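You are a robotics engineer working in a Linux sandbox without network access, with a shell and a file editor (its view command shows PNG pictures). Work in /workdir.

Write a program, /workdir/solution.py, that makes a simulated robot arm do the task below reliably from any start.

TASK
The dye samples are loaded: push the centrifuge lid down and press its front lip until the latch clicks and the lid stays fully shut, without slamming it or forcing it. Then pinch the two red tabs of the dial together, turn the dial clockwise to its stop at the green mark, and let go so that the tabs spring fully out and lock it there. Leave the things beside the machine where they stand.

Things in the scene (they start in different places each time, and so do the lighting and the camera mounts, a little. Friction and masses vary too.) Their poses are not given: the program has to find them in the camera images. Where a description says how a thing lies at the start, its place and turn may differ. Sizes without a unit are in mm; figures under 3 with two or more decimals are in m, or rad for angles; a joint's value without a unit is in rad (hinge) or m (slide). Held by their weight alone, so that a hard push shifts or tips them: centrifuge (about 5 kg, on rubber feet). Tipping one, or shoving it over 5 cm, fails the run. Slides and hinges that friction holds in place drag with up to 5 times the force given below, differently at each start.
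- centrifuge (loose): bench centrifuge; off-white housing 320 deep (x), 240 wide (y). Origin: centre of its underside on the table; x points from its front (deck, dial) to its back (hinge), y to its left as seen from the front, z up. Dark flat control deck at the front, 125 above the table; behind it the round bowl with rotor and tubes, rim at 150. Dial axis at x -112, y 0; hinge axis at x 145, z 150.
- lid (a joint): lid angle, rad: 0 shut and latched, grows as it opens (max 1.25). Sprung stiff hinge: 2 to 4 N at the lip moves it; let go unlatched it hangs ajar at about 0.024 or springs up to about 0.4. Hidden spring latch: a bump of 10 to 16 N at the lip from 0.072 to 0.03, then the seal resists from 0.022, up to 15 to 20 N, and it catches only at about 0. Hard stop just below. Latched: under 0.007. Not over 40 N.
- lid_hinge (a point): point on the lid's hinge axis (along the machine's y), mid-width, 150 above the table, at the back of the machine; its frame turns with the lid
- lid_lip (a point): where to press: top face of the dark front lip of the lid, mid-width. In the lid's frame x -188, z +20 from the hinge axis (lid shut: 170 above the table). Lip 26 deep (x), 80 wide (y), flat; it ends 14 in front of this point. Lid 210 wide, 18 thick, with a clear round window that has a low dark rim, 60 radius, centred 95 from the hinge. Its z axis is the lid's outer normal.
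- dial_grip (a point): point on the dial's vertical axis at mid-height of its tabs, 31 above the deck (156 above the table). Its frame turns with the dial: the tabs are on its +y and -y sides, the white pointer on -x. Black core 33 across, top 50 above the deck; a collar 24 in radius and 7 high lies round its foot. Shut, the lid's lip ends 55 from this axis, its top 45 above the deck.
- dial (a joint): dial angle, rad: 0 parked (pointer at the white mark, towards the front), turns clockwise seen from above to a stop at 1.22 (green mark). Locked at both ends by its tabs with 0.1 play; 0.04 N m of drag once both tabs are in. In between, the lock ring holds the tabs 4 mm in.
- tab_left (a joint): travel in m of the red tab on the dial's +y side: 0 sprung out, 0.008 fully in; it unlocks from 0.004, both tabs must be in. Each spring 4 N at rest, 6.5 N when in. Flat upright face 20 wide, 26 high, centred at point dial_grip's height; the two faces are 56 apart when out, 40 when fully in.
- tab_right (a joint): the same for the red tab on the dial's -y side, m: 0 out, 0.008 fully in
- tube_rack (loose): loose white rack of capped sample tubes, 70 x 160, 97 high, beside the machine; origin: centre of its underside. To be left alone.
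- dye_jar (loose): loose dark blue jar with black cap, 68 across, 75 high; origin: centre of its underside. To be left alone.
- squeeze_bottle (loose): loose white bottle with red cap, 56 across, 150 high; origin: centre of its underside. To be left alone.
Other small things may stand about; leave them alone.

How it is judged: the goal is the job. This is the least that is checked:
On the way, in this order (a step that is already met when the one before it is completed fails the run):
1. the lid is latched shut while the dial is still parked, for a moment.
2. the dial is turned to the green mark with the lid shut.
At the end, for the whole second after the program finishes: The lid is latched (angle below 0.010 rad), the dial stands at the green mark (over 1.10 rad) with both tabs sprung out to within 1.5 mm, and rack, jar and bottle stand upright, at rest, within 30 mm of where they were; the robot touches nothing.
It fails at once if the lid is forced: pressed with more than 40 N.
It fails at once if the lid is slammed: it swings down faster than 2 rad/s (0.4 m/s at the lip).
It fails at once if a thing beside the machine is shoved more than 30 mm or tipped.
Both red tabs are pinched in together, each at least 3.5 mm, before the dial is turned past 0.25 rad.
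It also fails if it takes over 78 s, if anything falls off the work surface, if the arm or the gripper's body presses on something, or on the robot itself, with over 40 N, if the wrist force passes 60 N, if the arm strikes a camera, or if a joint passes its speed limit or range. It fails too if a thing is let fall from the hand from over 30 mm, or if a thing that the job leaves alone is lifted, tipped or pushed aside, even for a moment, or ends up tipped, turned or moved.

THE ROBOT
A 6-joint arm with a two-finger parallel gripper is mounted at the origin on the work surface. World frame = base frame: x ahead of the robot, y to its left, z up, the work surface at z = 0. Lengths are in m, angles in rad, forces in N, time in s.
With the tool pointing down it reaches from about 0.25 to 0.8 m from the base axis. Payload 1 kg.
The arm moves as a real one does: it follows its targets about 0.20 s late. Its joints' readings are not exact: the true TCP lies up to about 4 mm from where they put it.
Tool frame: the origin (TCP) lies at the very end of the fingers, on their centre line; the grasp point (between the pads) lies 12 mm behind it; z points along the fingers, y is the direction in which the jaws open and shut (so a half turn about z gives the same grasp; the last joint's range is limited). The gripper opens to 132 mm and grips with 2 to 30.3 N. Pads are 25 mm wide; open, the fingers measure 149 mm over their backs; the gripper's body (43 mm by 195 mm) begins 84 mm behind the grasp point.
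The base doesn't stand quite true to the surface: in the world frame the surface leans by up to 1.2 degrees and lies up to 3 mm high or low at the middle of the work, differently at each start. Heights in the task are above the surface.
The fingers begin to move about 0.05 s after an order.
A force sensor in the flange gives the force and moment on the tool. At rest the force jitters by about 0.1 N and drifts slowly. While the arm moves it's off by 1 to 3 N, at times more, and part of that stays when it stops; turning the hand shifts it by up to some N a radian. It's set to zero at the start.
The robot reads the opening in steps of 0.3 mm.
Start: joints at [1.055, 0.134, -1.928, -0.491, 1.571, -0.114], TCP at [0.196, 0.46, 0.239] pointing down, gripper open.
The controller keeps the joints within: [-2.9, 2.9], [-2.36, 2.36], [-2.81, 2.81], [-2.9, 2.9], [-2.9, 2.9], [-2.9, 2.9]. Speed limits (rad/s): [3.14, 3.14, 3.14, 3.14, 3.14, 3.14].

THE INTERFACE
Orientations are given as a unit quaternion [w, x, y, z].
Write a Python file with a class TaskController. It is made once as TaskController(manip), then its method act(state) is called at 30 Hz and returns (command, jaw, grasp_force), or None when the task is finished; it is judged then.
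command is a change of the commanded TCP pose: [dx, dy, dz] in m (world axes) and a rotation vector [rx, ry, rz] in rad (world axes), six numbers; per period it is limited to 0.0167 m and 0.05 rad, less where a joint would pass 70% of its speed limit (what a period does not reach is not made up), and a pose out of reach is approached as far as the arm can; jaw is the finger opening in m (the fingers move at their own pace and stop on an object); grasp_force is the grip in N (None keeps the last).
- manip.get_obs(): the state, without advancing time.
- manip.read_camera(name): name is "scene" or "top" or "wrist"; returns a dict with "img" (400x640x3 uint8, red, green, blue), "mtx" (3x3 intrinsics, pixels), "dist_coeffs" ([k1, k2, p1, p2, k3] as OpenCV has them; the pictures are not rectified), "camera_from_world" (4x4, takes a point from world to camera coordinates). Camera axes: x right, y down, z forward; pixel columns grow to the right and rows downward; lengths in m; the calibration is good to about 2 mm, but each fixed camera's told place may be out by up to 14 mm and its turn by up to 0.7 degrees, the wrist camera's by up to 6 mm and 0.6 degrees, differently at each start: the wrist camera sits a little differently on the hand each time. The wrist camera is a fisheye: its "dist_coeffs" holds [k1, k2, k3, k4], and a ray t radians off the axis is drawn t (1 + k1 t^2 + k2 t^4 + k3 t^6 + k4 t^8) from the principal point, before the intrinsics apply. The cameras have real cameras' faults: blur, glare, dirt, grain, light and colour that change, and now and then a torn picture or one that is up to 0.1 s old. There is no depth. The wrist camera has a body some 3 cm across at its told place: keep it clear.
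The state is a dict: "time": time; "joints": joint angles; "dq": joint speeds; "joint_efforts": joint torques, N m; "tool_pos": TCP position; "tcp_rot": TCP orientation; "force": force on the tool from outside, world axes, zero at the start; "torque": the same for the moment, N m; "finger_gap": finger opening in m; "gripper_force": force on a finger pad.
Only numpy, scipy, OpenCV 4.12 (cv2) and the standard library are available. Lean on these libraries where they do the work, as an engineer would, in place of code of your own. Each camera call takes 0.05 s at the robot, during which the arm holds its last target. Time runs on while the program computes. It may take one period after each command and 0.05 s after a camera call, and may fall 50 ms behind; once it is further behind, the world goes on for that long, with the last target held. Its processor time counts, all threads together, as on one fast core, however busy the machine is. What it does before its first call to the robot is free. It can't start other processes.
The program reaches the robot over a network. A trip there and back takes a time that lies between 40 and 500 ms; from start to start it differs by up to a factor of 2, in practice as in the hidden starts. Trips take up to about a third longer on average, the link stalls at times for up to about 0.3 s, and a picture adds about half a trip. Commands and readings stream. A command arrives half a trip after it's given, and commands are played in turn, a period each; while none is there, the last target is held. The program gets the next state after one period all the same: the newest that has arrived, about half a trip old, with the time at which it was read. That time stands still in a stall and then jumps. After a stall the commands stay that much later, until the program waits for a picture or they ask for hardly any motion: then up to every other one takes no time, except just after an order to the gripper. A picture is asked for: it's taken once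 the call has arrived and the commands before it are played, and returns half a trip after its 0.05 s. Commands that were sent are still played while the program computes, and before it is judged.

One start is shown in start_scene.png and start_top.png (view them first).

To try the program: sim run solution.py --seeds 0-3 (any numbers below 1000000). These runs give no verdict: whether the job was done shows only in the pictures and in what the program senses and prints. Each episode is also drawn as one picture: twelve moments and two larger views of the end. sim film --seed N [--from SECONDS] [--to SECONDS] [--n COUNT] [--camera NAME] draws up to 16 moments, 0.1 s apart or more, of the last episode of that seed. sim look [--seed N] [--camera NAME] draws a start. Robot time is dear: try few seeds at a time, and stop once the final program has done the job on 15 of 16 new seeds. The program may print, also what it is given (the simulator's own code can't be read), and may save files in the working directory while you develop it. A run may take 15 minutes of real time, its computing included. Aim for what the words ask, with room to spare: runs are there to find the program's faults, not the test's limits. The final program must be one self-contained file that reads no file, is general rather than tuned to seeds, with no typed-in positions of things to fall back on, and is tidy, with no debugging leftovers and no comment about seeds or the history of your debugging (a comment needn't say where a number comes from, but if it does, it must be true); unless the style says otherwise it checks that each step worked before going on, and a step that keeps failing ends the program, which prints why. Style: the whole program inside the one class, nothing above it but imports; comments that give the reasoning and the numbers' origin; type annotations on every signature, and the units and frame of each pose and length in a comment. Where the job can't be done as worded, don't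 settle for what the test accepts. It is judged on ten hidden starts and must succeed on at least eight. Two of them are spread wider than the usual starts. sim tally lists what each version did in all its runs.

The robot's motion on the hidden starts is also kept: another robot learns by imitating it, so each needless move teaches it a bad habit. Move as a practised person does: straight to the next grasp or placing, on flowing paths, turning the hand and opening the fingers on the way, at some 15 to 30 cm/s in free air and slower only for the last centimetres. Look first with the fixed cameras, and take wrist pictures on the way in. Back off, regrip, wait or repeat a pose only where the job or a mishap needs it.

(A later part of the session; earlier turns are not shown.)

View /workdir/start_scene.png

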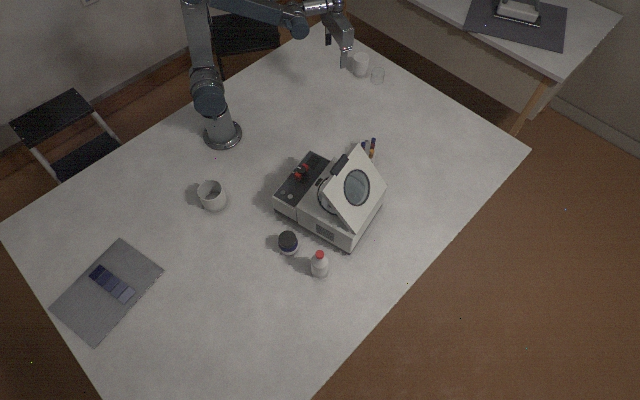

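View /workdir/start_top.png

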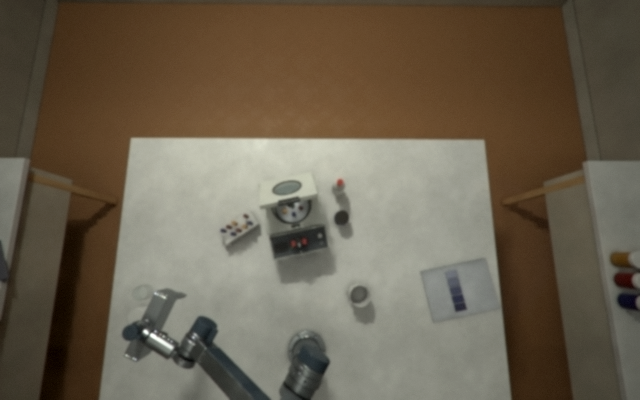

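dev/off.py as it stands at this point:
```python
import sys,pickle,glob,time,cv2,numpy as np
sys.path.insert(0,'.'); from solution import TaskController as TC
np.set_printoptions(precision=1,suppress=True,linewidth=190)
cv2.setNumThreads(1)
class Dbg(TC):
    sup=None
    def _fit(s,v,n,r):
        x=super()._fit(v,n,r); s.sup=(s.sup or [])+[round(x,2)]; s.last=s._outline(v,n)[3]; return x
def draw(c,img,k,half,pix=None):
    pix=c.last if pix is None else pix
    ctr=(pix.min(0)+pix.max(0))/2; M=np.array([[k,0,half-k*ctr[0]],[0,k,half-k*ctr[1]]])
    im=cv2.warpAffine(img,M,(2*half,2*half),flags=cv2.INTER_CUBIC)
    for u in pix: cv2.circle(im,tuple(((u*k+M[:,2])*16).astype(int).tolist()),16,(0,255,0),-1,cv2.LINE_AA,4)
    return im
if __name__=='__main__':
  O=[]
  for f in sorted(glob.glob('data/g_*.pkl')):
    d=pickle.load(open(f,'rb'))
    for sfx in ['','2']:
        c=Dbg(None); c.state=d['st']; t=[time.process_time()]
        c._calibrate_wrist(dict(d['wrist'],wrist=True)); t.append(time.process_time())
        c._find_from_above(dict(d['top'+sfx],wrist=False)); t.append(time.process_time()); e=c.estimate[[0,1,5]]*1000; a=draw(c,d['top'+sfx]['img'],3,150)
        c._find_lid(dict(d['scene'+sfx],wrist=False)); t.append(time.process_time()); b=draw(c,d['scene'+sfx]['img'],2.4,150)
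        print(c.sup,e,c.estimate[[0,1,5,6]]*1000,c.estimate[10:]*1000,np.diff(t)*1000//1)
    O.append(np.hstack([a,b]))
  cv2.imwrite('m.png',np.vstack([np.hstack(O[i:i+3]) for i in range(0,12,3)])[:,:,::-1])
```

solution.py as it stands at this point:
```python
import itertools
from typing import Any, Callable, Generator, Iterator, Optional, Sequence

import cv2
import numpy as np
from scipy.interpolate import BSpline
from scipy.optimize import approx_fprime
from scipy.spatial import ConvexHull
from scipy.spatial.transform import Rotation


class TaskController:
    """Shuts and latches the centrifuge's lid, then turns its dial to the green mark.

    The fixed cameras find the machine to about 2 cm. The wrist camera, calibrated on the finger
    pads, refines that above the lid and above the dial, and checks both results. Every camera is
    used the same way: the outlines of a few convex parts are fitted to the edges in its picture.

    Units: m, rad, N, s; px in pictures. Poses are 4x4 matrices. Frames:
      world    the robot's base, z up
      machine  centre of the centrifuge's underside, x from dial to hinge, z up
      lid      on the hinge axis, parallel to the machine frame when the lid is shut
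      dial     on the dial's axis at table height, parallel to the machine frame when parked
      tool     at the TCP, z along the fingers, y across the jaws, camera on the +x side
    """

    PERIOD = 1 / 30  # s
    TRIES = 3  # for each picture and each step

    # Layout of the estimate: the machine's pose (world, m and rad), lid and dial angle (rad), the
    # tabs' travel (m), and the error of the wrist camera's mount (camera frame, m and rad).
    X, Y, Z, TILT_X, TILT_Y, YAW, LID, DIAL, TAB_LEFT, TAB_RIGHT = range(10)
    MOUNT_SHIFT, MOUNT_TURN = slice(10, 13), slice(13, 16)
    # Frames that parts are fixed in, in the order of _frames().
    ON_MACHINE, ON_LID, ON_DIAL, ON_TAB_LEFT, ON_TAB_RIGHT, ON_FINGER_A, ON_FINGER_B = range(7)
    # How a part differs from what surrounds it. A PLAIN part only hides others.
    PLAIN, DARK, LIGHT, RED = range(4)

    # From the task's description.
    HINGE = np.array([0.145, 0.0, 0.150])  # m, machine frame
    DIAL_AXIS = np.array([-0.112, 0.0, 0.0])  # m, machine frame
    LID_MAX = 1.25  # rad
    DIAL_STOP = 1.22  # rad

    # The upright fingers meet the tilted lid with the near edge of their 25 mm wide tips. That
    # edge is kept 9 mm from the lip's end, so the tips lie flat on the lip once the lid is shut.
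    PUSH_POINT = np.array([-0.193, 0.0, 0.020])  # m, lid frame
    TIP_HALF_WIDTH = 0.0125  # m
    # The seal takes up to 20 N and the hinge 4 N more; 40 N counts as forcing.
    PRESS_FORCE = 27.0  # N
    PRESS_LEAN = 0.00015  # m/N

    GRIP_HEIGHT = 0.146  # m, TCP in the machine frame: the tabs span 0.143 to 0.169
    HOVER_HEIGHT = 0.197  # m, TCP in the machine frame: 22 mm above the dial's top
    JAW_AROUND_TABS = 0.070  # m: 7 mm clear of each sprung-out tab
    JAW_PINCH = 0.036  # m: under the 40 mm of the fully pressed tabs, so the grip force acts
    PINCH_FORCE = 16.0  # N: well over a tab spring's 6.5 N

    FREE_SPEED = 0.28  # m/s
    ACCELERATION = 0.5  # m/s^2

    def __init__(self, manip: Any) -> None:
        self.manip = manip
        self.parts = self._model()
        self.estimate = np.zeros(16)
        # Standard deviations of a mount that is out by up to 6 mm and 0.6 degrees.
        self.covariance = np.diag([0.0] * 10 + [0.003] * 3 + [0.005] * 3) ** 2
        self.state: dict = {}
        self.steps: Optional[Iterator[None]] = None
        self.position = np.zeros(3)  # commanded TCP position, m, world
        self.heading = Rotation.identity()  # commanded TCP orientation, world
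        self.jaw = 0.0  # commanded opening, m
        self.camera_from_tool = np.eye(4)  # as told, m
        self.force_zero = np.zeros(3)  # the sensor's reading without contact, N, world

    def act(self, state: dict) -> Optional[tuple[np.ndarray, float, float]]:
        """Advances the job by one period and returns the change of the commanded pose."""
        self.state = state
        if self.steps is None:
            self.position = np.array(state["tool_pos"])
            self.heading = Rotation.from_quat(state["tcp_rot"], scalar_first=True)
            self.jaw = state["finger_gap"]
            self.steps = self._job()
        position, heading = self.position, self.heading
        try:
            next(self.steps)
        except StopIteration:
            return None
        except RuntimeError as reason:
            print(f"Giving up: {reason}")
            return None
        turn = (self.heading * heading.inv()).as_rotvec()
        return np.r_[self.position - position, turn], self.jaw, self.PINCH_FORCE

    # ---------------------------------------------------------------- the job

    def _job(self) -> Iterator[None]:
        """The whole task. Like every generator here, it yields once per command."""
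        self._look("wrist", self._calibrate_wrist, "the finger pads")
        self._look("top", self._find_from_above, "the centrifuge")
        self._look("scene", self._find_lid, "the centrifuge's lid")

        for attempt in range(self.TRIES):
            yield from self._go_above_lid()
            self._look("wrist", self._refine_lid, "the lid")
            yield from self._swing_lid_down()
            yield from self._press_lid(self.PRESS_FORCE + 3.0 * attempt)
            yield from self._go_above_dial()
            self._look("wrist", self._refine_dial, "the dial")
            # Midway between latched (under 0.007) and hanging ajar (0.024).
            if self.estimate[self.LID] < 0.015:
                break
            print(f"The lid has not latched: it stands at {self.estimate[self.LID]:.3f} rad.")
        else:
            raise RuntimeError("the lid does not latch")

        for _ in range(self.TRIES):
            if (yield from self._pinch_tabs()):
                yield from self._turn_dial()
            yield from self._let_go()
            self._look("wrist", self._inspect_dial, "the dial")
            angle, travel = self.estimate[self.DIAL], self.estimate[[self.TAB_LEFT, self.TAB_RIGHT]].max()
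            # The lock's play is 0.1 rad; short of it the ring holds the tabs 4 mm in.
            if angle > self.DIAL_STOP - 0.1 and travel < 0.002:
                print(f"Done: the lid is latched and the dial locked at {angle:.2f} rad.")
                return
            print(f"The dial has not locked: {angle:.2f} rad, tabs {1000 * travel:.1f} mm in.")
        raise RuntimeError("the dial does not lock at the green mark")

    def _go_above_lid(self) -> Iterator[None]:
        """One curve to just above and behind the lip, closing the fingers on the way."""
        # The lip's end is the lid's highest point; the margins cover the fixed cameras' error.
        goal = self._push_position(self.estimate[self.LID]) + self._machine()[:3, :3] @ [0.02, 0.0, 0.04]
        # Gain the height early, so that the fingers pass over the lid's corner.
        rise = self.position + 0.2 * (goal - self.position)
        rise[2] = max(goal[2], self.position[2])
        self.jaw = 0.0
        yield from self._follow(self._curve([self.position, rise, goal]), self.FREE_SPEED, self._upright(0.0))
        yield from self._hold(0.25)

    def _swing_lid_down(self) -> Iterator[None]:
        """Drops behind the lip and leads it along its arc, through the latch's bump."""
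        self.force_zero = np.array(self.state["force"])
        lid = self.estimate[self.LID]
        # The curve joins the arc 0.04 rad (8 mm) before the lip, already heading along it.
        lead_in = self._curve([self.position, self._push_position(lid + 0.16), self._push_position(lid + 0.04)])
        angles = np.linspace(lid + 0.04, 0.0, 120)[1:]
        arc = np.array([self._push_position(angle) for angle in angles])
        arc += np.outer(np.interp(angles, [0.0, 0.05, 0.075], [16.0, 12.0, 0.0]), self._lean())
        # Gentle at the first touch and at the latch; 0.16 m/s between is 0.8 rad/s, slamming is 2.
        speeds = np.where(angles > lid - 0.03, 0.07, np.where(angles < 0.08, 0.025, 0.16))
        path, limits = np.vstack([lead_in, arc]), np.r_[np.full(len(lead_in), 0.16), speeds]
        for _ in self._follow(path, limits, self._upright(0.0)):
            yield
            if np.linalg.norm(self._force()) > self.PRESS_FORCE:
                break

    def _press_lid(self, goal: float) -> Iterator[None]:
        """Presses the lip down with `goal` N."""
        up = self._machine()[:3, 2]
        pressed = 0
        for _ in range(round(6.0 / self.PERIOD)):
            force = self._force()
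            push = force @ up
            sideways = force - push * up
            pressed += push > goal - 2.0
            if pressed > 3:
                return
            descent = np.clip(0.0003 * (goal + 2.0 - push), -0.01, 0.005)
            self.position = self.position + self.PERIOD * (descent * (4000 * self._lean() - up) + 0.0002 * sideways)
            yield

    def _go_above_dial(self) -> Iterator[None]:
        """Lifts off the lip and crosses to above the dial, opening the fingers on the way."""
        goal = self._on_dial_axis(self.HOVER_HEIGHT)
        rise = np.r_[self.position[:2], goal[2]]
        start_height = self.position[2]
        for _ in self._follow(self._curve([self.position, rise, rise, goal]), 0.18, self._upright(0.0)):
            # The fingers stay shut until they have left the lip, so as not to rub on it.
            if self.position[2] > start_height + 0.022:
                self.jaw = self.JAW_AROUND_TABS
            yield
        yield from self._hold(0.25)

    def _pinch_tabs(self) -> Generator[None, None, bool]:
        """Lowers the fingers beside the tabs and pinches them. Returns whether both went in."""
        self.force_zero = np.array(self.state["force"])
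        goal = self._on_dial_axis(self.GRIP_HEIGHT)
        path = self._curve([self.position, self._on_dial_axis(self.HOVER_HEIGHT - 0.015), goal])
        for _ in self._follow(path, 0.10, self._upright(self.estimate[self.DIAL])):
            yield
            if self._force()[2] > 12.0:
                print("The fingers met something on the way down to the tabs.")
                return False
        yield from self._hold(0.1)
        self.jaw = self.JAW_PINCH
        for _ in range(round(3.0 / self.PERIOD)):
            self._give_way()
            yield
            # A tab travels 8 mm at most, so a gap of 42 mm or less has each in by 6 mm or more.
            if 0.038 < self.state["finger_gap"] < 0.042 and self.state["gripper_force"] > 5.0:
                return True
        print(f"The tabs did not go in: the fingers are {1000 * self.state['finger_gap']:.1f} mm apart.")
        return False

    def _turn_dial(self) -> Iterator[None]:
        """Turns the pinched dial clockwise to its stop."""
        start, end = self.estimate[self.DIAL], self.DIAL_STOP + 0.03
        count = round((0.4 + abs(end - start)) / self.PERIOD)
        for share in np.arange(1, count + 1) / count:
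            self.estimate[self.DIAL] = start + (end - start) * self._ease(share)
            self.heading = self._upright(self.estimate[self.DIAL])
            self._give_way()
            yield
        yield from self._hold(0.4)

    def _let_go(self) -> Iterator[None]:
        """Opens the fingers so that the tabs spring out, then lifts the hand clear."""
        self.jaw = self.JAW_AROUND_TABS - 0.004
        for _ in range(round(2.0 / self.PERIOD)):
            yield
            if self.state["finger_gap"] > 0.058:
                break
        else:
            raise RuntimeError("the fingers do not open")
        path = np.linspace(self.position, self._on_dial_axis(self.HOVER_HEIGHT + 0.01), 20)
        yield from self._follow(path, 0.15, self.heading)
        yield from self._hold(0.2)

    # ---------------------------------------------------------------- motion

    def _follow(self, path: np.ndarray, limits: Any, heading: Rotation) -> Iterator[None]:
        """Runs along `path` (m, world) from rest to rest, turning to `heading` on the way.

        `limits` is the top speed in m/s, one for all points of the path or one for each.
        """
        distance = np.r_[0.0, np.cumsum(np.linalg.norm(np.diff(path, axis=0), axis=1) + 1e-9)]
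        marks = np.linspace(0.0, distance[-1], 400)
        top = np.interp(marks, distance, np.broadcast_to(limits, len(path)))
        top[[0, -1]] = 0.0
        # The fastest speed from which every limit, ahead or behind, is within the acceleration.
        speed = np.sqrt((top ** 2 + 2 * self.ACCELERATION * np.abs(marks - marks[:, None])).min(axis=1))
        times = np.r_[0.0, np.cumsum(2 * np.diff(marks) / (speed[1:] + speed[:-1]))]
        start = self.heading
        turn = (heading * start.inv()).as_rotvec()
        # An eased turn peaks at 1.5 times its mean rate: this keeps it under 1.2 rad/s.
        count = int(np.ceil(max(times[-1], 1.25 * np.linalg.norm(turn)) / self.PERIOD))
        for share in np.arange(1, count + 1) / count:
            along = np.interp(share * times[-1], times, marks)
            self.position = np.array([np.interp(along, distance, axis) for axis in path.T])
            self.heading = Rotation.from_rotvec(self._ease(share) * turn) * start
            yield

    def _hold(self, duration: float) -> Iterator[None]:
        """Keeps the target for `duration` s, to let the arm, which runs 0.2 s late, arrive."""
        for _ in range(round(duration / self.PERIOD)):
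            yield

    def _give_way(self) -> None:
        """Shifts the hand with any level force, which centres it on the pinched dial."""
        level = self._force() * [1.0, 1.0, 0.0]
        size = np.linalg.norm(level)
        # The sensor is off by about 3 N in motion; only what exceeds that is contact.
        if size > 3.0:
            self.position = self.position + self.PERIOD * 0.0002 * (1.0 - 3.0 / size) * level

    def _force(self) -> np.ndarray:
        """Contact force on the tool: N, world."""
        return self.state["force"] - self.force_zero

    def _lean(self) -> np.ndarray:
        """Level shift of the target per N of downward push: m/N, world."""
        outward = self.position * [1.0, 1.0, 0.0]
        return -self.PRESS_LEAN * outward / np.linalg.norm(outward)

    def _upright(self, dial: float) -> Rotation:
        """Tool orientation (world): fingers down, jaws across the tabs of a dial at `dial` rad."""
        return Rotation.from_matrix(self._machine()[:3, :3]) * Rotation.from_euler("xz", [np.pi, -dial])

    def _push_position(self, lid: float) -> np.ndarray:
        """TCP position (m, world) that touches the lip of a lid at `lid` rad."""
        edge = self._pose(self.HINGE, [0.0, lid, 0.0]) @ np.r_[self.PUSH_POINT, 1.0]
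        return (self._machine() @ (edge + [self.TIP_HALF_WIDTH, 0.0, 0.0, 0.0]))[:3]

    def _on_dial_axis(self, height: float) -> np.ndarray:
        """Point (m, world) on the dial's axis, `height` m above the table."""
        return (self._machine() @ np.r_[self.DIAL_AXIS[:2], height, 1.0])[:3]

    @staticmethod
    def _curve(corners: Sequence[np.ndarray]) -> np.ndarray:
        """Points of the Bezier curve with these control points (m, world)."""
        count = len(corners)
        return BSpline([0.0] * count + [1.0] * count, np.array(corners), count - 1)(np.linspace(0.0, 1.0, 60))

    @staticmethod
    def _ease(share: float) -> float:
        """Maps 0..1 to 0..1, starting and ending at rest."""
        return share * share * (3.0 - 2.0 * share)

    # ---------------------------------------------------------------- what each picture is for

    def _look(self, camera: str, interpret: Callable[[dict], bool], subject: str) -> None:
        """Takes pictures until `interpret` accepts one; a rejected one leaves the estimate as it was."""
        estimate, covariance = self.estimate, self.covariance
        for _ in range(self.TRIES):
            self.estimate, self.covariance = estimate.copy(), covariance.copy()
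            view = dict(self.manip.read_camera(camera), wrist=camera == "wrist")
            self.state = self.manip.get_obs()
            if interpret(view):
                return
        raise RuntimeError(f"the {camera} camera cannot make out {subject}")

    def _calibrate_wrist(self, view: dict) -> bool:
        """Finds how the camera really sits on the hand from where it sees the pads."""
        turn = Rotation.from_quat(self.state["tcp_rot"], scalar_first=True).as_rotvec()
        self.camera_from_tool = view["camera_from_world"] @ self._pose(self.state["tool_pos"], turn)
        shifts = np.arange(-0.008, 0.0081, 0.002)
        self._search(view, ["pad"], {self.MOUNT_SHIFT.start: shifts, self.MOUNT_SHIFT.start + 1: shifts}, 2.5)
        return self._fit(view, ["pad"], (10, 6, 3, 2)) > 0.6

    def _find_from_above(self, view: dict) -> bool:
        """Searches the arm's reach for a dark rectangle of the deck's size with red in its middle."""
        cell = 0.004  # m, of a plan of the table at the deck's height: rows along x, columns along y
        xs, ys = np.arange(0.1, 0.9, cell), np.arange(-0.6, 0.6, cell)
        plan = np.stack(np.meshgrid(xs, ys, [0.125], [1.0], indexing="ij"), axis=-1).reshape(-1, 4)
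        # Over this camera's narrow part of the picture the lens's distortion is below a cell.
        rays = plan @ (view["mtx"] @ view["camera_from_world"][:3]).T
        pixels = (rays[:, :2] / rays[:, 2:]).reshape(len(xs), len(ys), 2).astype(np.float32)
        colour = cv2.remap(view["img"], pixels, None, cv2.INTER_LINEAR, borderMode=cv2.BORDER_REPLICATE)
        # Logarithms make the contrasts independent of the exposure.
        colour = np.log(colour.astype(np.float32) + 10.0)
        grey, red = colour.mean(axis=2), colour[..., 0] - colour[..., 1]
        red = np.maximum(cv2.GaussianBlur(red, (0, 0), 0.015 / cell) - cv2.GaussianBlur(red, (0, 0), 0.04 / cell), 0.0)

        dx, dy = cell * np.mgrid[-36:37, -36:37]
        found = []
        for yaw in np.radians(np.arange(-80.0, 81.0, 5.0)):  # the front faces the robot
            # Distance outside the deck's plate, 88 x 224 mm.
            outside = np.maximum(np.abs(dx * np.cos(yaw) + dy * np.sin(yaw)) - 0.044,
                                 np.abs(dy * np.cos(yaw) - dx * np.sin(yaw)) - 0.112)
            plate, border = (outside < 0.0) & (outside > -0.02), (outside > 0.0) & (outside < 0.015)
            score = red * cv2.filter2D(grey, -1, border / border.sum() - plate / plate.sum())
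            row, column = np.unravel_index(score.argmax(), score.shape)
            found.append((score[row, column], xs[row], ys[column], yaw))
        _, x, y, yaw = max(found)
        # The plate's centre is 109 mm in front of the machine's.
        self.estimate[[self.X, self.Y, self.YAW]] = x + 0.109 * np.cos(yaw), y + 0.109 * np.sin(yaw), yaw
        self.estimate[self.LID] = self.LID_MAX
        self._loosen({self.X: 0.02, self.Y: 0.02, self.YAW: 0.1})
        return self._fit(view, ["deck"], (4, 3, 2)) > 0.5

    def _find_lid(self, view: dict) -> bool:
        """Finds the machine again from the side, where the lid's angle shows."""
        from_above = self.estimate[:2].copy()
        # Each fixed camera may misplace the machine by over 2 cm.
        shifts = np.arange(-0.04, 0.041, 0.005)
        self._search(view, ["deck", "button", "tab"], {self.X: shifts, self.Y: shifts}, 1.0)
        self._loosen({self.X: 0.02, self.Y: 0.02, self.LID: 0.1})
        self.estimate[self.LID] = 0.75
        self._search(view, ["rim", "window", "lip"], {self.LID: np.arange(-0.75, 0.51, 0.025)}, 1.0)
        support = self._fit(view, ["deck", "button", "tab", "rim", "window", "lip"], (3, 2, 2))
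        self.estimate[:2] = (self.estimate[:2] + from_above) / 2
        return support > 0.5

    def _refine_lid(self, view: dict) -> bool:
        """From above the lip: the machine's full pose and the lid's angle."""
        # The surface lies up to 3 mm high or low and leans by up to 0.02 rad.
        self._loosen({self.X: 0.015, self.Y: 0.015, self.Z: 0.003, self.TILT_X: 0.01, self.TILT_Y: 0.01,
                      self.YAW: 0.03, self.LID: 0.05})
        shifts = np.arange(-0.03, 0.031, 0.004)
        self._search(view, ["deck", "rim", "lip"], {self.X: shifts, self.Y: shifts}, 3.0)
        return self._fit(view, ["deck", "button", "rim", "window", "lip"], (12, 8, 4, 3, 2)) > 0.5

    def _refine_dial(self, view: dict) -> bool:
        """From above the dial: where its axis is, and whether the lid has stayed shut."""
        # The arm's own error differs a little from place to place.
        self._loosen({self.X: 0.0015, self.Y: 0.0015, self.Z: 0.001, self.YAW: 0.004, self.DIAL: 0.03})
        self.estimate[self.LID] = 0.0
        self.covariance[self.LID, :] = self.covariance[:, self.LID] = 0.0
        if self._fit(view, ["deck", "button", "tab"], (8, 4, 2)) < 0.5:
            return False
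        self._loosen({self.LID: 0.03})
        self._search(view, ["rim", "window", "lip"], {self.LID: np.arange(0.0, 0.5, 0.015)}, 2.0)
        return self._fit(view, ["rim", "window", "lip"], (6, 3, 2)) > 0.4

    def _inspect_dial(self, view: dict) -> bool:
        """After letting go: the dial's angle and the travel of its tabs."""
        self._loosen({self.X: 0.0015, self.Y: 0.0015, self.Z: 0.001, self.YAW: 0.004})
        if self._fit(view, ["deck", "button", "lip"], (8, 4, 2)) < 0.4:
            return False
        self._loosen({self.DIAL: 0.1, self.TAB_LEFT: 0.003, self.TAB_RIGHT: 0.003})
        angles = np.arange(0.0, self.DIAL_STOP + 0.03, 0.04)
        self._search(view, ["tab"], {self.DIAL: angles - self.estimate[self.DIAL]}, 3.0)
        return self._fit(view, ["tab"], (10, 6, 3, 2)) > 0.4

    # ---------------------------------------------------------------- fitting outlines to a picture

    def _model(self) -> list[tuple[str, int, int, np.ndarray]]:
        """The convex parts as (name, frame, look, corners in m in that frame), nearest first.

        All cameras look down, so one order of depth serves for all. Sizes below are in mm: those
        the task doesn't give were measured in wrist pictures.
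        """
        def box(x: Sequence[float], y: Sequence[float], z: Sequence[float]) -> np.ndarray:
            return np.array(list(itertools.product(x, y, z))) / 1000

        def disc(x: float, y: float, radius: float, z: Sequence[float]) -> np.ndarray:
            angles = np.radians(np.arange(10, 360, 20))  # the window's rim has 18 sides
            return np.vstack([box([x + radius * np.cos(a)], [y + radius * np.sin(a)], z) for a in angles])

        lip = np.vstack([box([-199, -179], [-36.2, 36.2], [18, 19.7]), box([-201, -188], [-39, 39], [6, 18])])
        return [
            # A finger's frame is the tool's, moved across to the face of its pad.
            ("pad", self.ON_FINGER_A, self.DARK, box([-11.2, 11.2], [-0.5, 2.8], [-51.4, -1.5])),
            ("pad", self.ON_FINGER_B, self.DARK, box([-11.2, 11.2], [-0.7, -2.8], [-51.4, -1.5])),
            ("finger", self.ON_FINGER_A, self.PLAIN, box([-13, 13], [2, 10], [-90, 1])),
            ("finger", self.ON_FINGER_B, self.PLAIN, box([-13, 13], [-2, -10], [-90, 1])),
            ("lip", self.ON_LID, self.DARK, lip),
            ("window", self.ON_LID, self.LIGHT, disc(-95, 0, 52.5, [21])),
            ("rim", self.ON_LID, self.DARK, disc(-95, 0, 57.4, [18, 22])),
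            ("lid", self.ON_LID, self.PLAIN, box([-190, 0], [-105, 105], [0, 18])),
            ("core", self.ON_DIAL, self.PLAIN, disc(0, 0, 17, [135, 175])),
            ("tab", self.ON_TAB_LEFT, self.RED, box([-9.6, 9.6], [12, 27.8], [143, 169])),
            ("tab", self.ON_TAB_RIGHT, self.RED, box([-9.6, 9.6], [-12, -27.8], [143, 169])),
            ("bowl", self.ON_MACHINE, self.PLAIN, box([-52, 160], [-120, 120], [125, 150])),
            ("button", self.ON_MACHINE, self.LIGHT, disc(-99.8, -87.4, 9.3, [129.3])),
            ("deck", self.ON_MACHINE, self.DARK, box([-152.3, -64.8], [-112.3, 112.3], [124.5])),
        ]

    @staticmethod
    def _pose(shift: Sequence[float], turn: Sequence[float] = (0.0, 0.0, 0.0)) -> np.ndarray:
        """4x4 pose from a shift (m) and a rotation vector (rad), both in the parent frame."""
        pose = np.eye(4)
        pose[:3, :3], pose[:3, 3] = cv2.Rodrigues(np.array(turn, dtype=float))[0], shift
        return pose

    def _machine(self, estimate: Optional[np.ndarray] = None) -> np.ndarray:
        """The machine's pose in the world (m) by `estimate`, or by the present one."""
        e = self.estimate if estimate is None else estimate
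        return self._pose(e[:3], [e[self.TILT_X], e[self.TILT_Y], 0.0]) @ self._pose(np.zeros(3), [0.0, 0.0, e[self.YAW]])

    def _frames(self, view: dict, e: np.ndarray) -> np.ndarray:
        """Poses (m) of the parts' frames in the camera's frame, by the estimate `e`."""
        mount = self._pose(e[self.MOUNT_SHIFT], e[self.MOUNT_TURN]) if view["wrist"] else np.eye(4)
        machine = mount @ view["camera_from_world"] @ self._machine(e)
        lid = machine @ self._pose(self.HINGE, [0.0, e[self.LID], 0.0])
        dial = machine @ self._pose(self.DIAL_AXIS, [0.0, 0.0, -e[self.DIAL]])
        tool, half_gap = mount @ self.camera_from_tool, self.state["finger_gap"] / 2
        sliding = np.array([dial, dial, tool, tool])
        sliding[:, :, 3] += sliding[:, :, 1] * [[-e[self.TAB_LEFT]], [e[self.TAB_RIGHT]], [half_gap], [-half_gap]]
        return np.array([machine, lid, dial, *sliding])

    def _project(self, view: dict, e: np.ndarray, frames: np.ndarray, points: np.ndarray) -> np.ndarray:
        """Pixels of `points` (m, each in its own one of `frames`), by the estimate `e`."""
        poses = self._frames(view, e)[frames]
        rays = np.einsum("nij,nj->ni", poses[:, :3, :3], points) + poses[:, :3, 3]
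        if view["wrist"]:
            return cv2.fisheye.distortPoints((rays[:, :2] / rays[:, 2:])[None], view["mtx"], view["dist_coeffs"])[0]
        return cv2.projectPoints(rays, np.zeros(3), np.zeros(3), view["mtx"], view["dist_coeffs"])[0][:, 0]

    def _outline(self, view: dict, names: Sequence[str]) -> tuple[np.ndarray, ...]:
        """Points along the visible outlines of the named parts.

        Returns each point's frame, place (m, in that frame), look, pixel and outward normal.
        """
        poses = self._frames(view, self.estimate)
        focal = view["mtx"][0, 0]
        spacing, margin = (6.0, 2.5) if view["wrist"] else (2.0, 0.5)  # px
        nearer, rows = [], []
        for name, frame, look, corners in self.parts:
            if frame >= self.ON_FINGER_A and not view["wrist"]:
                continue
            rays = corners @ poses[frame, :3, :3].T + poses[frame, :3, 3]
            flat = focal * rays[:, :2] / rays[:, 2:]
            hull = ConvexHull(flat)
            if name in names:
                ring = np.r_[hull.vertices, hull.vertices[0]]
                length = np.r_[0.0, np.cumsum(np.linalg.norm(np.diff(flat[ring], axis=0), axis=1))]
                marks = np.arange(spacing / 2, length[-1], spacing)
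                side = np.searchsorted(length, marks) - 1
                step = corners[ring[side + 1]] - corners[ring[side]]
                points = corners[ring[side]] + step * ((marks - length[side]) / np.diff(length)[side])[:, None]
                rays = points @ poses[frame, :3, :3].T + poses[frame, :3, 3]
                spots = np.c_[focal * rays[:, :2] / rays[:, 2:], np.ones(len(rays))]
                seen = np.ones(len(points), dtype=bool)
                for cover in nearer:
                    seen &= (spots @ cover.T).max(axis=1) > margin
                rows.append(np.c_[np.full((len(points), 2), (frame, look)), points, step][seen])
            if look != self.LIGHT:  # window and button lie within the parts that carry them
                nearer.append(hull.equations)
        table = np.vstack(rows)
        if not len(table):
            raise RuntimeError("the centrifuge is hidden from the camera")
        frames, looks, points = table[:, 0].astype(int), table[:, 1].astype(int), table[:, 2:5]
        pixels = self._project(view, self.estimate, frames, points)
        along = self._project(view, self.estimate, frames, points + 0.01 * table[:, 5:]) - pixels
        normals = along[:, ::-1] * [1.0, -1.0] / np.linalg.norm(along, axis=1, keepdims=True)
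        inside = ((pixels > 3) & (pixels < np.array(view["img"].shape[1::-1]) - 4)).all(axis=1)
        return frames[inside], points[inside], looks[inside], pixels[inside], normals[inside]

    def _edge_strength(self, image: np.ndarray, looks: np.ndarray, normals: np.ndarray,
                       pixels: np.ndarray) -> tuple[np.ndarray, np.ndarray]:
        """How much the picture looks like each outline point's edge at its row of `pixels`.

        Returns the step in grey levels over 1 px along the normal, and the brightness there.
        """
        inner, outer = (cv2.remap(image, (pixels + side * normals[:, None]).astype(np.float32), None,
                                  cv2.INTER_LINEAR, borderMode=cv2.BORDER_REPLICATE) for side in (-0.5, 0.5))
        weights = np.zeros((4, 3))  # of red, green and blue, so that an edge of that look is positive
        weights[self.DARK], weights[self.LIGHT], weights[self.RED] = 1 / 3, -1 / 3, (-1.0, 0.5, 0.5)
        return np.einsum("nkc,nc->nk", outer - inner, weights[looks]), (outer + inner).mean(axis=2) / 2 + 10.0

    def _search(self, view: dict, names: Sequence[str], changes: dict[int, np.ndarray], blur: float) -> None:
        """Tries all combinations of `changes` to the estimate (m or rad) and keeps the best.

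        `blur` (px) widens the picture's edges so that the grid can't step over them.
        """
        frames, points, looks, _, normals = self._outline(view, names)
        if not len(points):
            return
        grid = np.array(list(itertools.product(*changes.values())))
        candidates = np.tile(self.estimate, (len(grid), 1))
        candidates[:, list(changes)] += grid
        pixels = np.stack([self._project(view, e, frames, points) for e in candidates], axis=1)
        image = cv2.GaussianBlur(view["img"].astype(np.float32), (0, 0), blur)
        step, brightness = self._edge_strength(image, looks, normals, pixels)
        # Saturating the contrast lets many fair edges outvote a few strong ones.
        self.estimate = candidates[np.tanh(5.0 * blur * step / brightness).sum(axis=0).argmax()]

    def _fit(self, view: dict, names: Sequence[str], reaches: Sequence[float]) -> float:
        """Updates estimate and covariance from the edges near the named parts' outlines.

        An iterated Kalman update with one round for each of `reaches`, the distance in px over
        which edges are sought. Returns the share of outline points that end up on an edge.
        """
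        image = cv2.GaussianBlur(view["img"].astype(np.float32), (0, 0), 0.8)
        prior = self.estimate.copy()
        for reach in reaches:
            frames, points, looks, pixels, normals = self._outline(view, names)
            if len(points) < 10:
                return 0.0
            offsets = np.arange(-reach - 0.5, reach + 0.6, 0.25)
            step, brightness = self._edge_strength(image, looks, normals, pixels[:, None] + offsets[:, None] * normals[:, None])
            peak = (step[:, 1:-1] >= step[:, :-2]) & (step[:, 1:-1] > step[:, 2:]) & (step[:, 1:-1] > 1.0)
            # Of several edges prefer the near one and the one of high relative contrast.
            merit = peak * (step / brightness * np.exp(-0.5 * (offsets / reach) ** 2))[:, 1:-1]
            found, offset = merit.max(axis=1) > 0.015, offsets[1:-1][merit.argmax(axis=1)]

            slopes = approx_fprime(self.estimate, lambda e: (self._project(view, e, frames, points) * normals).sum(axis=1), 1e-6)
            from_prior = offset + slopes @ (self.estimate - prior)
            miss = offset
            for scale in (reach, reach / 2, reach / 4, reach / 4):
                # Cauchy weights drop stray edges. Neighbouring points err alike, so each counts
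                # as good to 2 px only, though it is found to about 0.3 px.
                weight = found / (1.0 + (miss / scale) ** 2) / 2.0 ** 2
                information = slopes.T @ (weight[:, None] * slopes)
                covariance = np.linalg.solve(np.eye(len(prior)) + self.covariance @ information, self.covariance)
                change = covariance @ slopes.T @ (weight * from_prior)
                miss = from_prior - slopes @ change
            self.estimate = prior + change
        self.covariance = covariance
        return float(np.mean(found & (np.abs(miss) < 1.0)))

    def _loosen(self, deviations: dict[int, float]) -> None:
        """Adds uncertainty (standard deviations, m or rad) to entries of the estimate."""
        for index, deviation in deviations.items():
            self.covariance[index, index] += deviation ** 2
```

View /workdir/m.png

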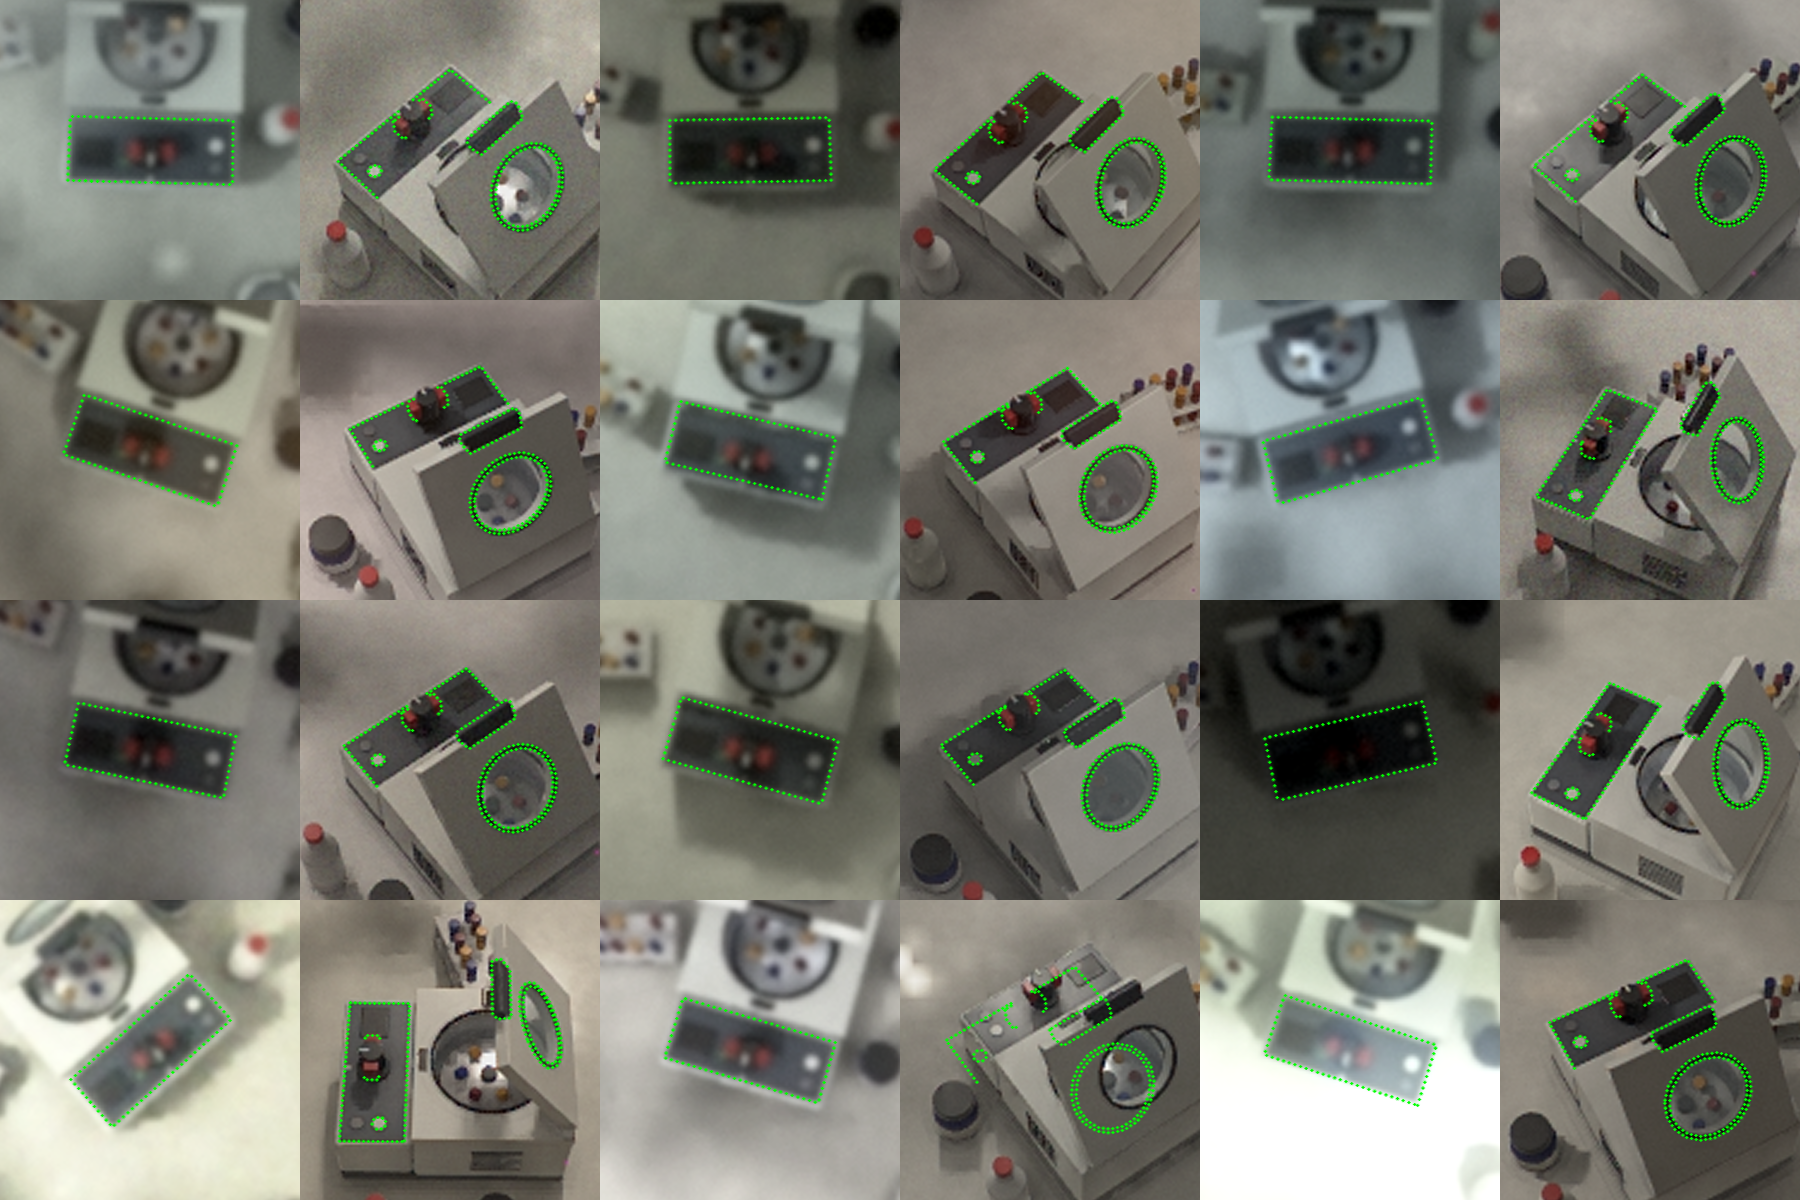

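```bash
cd /workdir; python3 - <<'E'
s=open('solution.py').read()
a=s.index("    def _look(self"); b=s.index("    def _calibrate_wrist")
s=s[:a]+'''    def _look(self, cameras: Sequence[str], interpret: Callable[..., bool], subject: str) -> None:
        """Takes pictures until `interpret` accepts them; rejected ones leave the estimate as it was."""
        estimate, covariance = self.estimate, self.covariance
        for _ in range(self.TRIES):
            self.estimate, self.covariance = estimate.copy(), covariance.copy()
            views = [dict(self.manip.read_camera(name), wrist=name == "wrist") for name in cameras]
            self.state = self.manip.get_obs()
            if interpret(*views):
                return
        raise RuntimeError(f"cannot make out {subject} in the {' or '.join(cameras)} camera")

'''+s[b:]
a=s.index("    def _find_from_above"); b=s.index("    def _refine_lid")
s=s[:a]+'''    def _find_machine(self, *views: dict) -> bool:
        """From the fixed cameras: the machine's place and the lid's angle. One good view is enough."""
        start, covariance = self.estimate.copy(), self.covariance
        start[[self.X, self.Y, self.YAW, self.LID]] = *self._find_deck(views), 0.9
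        names = ["deck", "button", "tab", "slot", "bowl", "rim", "window", "lip"]
        # Each camera may misplace the machine by over 2 cm, so each gets a fit of its own.
        shifts, angles = np.arange(-0.035, 0.036, 0.005), np.arange(-0.5, 0.36, 0.05)
        fits = []
        for view in views:
            self.estimate, self.covariance = start.copy(), covariance.copy()
            self._loosen({self.X: 0.02, self.Y: 0.02, self.YAW: 0.1, self.LID: 0.1})
            self._search(view, names, {self.X: shifts, self.Y: shifts, self.LID: angles}, 1.0)
            if self._fit(view, names, (4, 3, 2, 2)) > 0.5:
                fits.append(self.estimate)
        if fits:
            self.estimate, self.covariance = np.mean(fits, axis=0), covariance
        return bool(fits)

    def _find_deck(self, views: Sequence[dict]) -> tuple[float, float, float]:
        """Searches the arm's reach for a dark rectangle of the deck's size with red in its middle.

        Returns the machine's x, y (m) and yaw (rad) in the world.
        """
        cell = 0.006  # m, of a plan of the table: rows along x, columns along y
        xs, ys = np.arange(0.1, 0.85, cell), np.arange(-0.55, 0.55, cell)

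        def plan(view: dict, height: float) -> np.ndarray:
            """The picture laid onto the plane at `height` m; logarithms take out the exposure."""
            points = np.stack(np.meshgrid(xs, ys, [height], [1.0], indexing="ij"), axis=-1)[:, :, 0]
            # Lens distortion is small beside the error of the told pose, and is left out here.
            rays = points @ (view["mtx"] @ view["camera_from_world"][:3]).T
            pixels = (rays[..., :2] / rays[..., 2:]).astype(np.float32)
            colour = cv2.remap(view["img"], pixels, None, cv2.INTER_LINEAR, borderMode=cv2.BORDER_REPLICATE)
            return np.log(colour.astype(np.float32) + 10.0)

        greys, red = [plan(view, 0.125).mean(axis=2) for view in views], 0.0
        for view in views:
            redness = plan(view, 0.16) @ [1.0, -1.0, 0.0]
            near, around = (cv2.GaussianBlur(redness, (0, 0), radius / cell) for radius in (0.018, 0.045))
            red = red + np.maximum(near - around, 0.0)

        dx, dy = cell * np.mgrid[-24:25, -24:25]
        found = []
        for yaw in np.radians(np.arange(-80.0, 81.0, 5.0)):  # the front faces the robot
            # Distance outside the deck's plate, 88 x 224 mm.
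            outside = np.maximum(np.abs(dx * np.cos(yaw) + dy * np.sin(yaw)) - 0.044,
                                 np.abs(dy * np.cos(yaw) - dx * np.sin(yaw)) - 0.112)
            plate, border = (outside < 0.0) & (outside > -0.02), (outside > 0.0) & (outside < 0.015)
            for grey in greys:
                score = red * cv2.filter2D(grey, -1, border / border.sum() - plate / plate.sum())
                row, column = np.unravel_index(score.argmax(), score.shape)
                found.append((score[row, column], xs[row], ys[column], yaw))
        _, x, y, yaw = max(found)
        # The plate's centre is 109 mm in front of the machine's.
        return x + 0.109 * np.cos(yaw), y + 0.109 * np.sin(yaw), yaw

'''+s[b:]
s=s.replace('''        self._look("top", self._find_from_above, "the centrifuge")
        self._look("scene", self._find_lid, "the centrifuge's lid")
''','''        self._look(["top", "scene"], self._find_machine, "the centrifuge")
''').replace('self._look("wrist"','self._look(["wrist"]').replace("    LID_MAX = 1.25  # rad\n","")
s=s.replace('''            ("bowl", self.ON_MACHINE, self.PLAIN,''','''            ("bowl", self.ON_MACHINE, self.DARK, disc(50.4, 0, 83.2, [154])),
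            ("slot", self.ON_MACHINE, self.DARK, box([-48.1, -36.6], [-17.5, 17.5], [151])),
            ("housing", self.ON_MACHINE, self.PLAIN,''')
a=s.index("        frames, points, looks, _, normals = self._outline"); b=s.index("    def _fit(")
s=s[:a]+'''        frames, points, looks, pixels, normals = self._outline(view, names)
        if not len(points):
            return
        # The changes act almost independently on the pixels, so their effects are simply added.
        tried = pixels[:, None].astype(np.float32)
        for index, values in changes.items():
            unit = np.eye(len(self.estimate))[index]
            moves = np.stack([self._project(view, self.estimate + v * unit, frames, points) - pixels for v in values], axis=1)
            tried = (tried[:, :, None] + moves[:, None].astype(np.float32)).reshape(len(points), -1, 2)
        image = cv2.GaussianBlur(view["img"].astype(np.float32), (0, 0), blur)
        step, brightness = self._edge_strength(image, looks, normals, tried)
        # Saturating the contrast lets many fair edges outvote a few strong ones.
        best = np.tanh(5.0 * blur * step / brightness).sum(axis=0).argmax()
        self.estimate[list(changes)] += list(itertools.product(*changes.values()))[best]

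'''+s[b:]
a=s.index("        inner, outer = (cv2.remap"); b=s.index("    def _search(")
s=s[:a]+'''        half = 0.5 * normals[:, None].astype(np.float32)
        inner, outer = (cv2.remap(image, pixels.astype(np.float32) + side, None, cv2.INTER_LINEAR,
                                  borderMode=cv2.BORDER_REPLICATE) for side in (-half, half))
        weights = np.zeros((4, 3), np.float32)  # of red, green and blue: an edge of that look is positive
        weights[self.DARK], weights[self.LIGHT], weights[self.RED] = 1 / 3, -1 / 3, (-1.0, 0.5, 0.5)
        # The 10 levels added keep the grain of black areas from counting as contrast.
        return ((outer - inner) @ weights[looks, :, None])[..., 0], (outer + inner) @ weights[self.DARK] / 2 + 10.0

'''+s[b:]
s=s.replace('(6.0, 2.5) if view["wrist"] else (2.0, 0.5)','(6.0, 2.5) if view["wrist"] else (2.5, 0.5)')
open('solution.py','w').write(s)
s=open('dev/off.py').read()
s=s.replace("s.last=s._outline(v,n)[3];","s.last=s._outline(v,n)[3]; s.hist=getattr(s,'hist',[])+[(s.last,s.estimate.copy())];")
a=s.index("        c._find_from"); b=s.index("    O.append")
s=s[:a]+'''        c._find_machine(dict(d['top'+sfx],wrist=False),dict(d['scene'+sfx],wrist=False)); t.append(time.process_time())
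        a=draw(c,d['top'+sfx]['img'],2.6,150,c.hist[1][0]); b=draw(c,d['scene'+sfx]['img'],2.4,150)
        print(c.sup,c.hist[1][1][[0,1,5,6]]*1000,c.hist[2][1][[0,1,5,6]]*1000,np.diff(t)*1000//1)
'''+s[b:]
open('dev/off.py','w').write(s)
E
OMP_NUM_THREADS=1 python3 dev/off.py
```

View /workdir/m.png

```text
Traceback (most recent call last):
  File "/workdir/dev/off.py", line 22, in <module>
    c._find_machine(dict(d['top'+sfx],wrist=False),dict(d['scene'+sfx],wrist=False)); t.append(time.process_time())
    ~~~~~~~~~~~~~~~^^^^^^^^^^^^^^^^^^^^^^^^^^^^^^^^^^^^^^^^^^^^^^^^^^^^^^^^^^^^^^^^^
  File "/workdir/solution.py", line 322, in _find_machine
    start[[self.X, self.Y, self.YAW, self.LID]] = *self._find_deck(views), 0.9
                                                   ~~~~~~~~~~~~~~~^^^^^^^
  File "/workdir/solution.py", line 354, in _find_deck
    greys, red = [plan(view, 0.125).mean(axis=2) for view in views], 0.0
                  ~~~~^^^^^^^^^^^^^
  File "/workdir/solution.py", line 351, in plan
    colour = cv2.remap(view["img"], pixels, None, cv2.INTER_LINEAR, borderMode=cv2.BORDER_REPLICATE)
cv2.error: OpenCV(4.12.0) /io/opencv/modules/imgproc/src/imgwarp.cpp:1821: error: (-215:Assertion failed) ((map1.type() == CV_32FC2 || map1.type() == CV_16SC2) && map2.empty()) || (map1.type() == CV_32FC1 && map2.type() == CV_32FC1) in function 'remap'
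```

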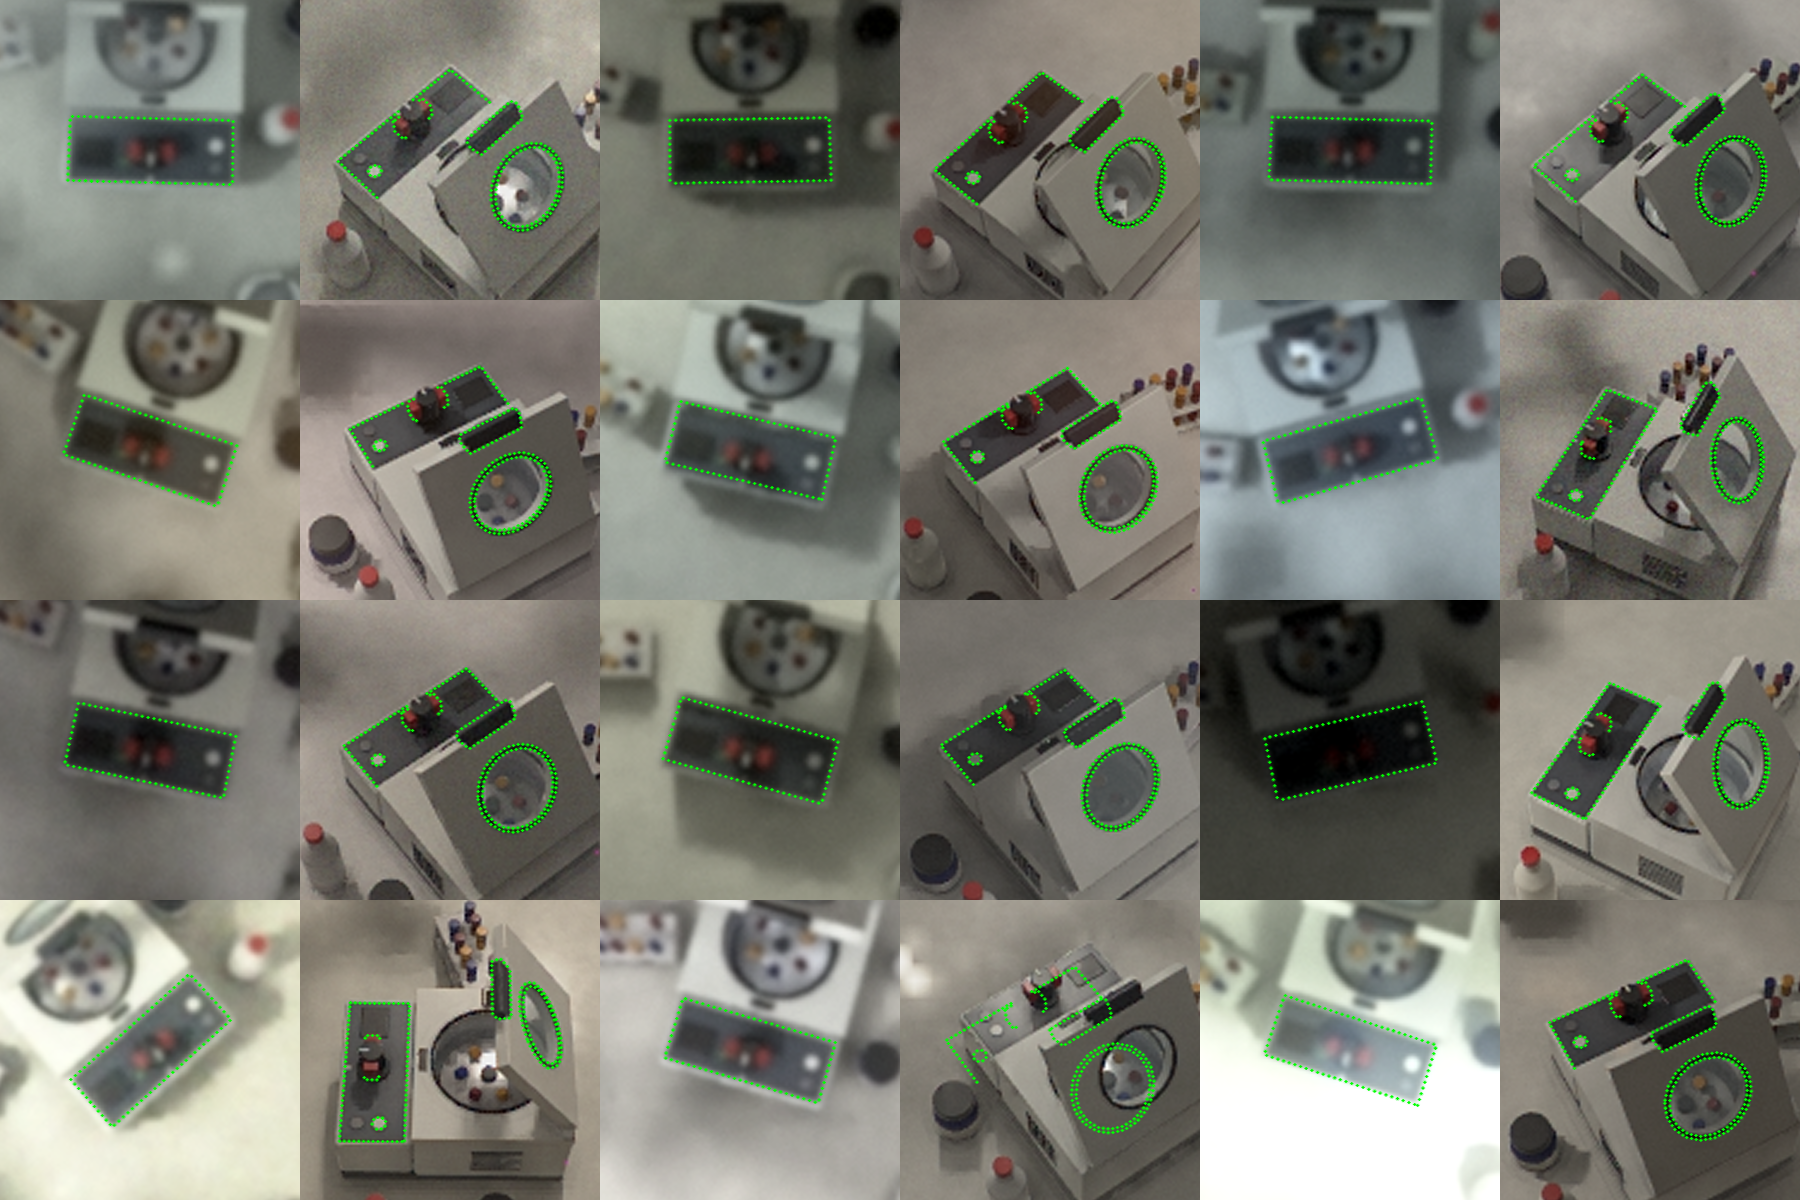

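```bash
cd /workdir; sed -i 's/axis=-1)\[:, :, 0\]/axis=-1).squeeze()/' solution.py; OMP_NUM_THREADS=1 python3 dev/off.py
```

```text
[0.98, 0.8, 0.89] [566.9 -54.2 -47.8 976.9] [543.6 -47.  -51.4 990.8] [ 57. 843.]
[0.98, 0.82, 0.91] [566.8 -54.4 -48.9 979.3] [543.5 -47.1 -51.1 992. ] [ 43. 636.]
[0.93, 0.73, 0.96] [559.3 -40.5  19.1 996.7] [ 542.3  -29.9   21.6 1000.8] [ 44. 620.]
[0.93, 0.76, 0.96] [559.1 -40.3  18.9 996.6] [ 542.5  -30.    21.  1000.6] [ 39. 597.]
[0.98, 0.77, 0.95] [587.9  64.7 -55.  936.6] [604.8  45.3 -53.  942.2] [ 40. 620.]
[0.98, 0.77, 0.92] [587.7  64.5 -57.4 932.8] [604.7  45.4 -52.8 942.9] [ 42. 631.]
[0.99, 0.8, 0.88] [ 527.1    4.7 -301.7 1092.4] [ 517.2    8.9 -288.4 1117.4] [ 55. 945.]
[0.99, 0.81, 0.9] [ 527.3    4.8 -302.9 1091.9] [ 517.3    8.9 -288.4 1115.9] [ 54. 800.]
[0.99, 0.68, 0.93] [ 546.2   -1.5 -203.6  967.8] [ 548.4    3.3 -190.   946.7] [ 48. 683.]
[0.99, 0.7, 0.92] [ 545.7   -1.4 -202.8  970. ] [ 548.3    3.3 -189.4  946.1] [ 41. 633.]
[0.99, 0.77, 0.99] [527.8 110.7 248.1 947.8] [523.6 104.6 265.1 952.8] [ 40. 766.]
[0.99, 0.74, 0.97] [527.8 110.6 247.4 950.5] [523.6 104.5 265.9 952.6] [ 47. 754.]
[0.99, 0.8, 0.91] [ 573.4  -18.2 -192.6  871.6] [ 576.9   -9.1 -193.2  893.6] [ 46. 581.]
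[0.99, 0.8, 0.93] [ 573.2  -18.1 -189.1  873.7] [ 577.    -9.1 -193.5  891.7] [ 38. 687.]
[0.98, 0.77, 0.97] [ 528.     0.2 -230.3 1017.8] [ 517.2   13.3 -235.4 1049.4] [ 51. 788.]
[0.98, 0.78, 0.96] [ 527.9    0.1 -231.4 1017.9] [ 517.1   13.2 -234.3 1049.8] [ 54. 649.]
[0.99, 0.83, 0.95] [558.1  74.7 258.8 995.1] [577.3  69.2 259.1 979.7] [ 42. 631.]
[0.99, 0.82, 0.95] [558.4  74.6 259.1 994.7] [577.4  69.1 259.8 980.1] [ 58. 751.]
[0.97, 0.81, 0.93] [ 601.2   32.4  695.5 1019.7] [ 579.9   36.5  702.4 1028. ] [ 57. 745.]
[0.97, 0.79, 0.93] [ 601.5   32.6  692.8 1016. ] [ 579.8   36.5  702.6 1028.6] [ 34. 590.]
[1.0, 0.82, 0.83] [ 558.    20.6 -265.9 1046.1] [ 563.    34.1 -266.1 1047.6] [ 39. 586.]
[1.0, 0.83, 0.84] [ 557.8   20.7 -266.2 1049. ] [ 563.2   33.9 -265.2 1045.1] [ 33. 577.]
[1.0, 0.81, 0.94] [ 546.   -34.  -311.9  944.6] [ 550.   -45.8 -308.5  944.5] [ 45. 702.]
[1.0, 0.8, 0.92] [ 545.3  -34.5 -310.5  947.4] [ 550.   -45.9 -307.7  944.8] [ 48. 649.]
```

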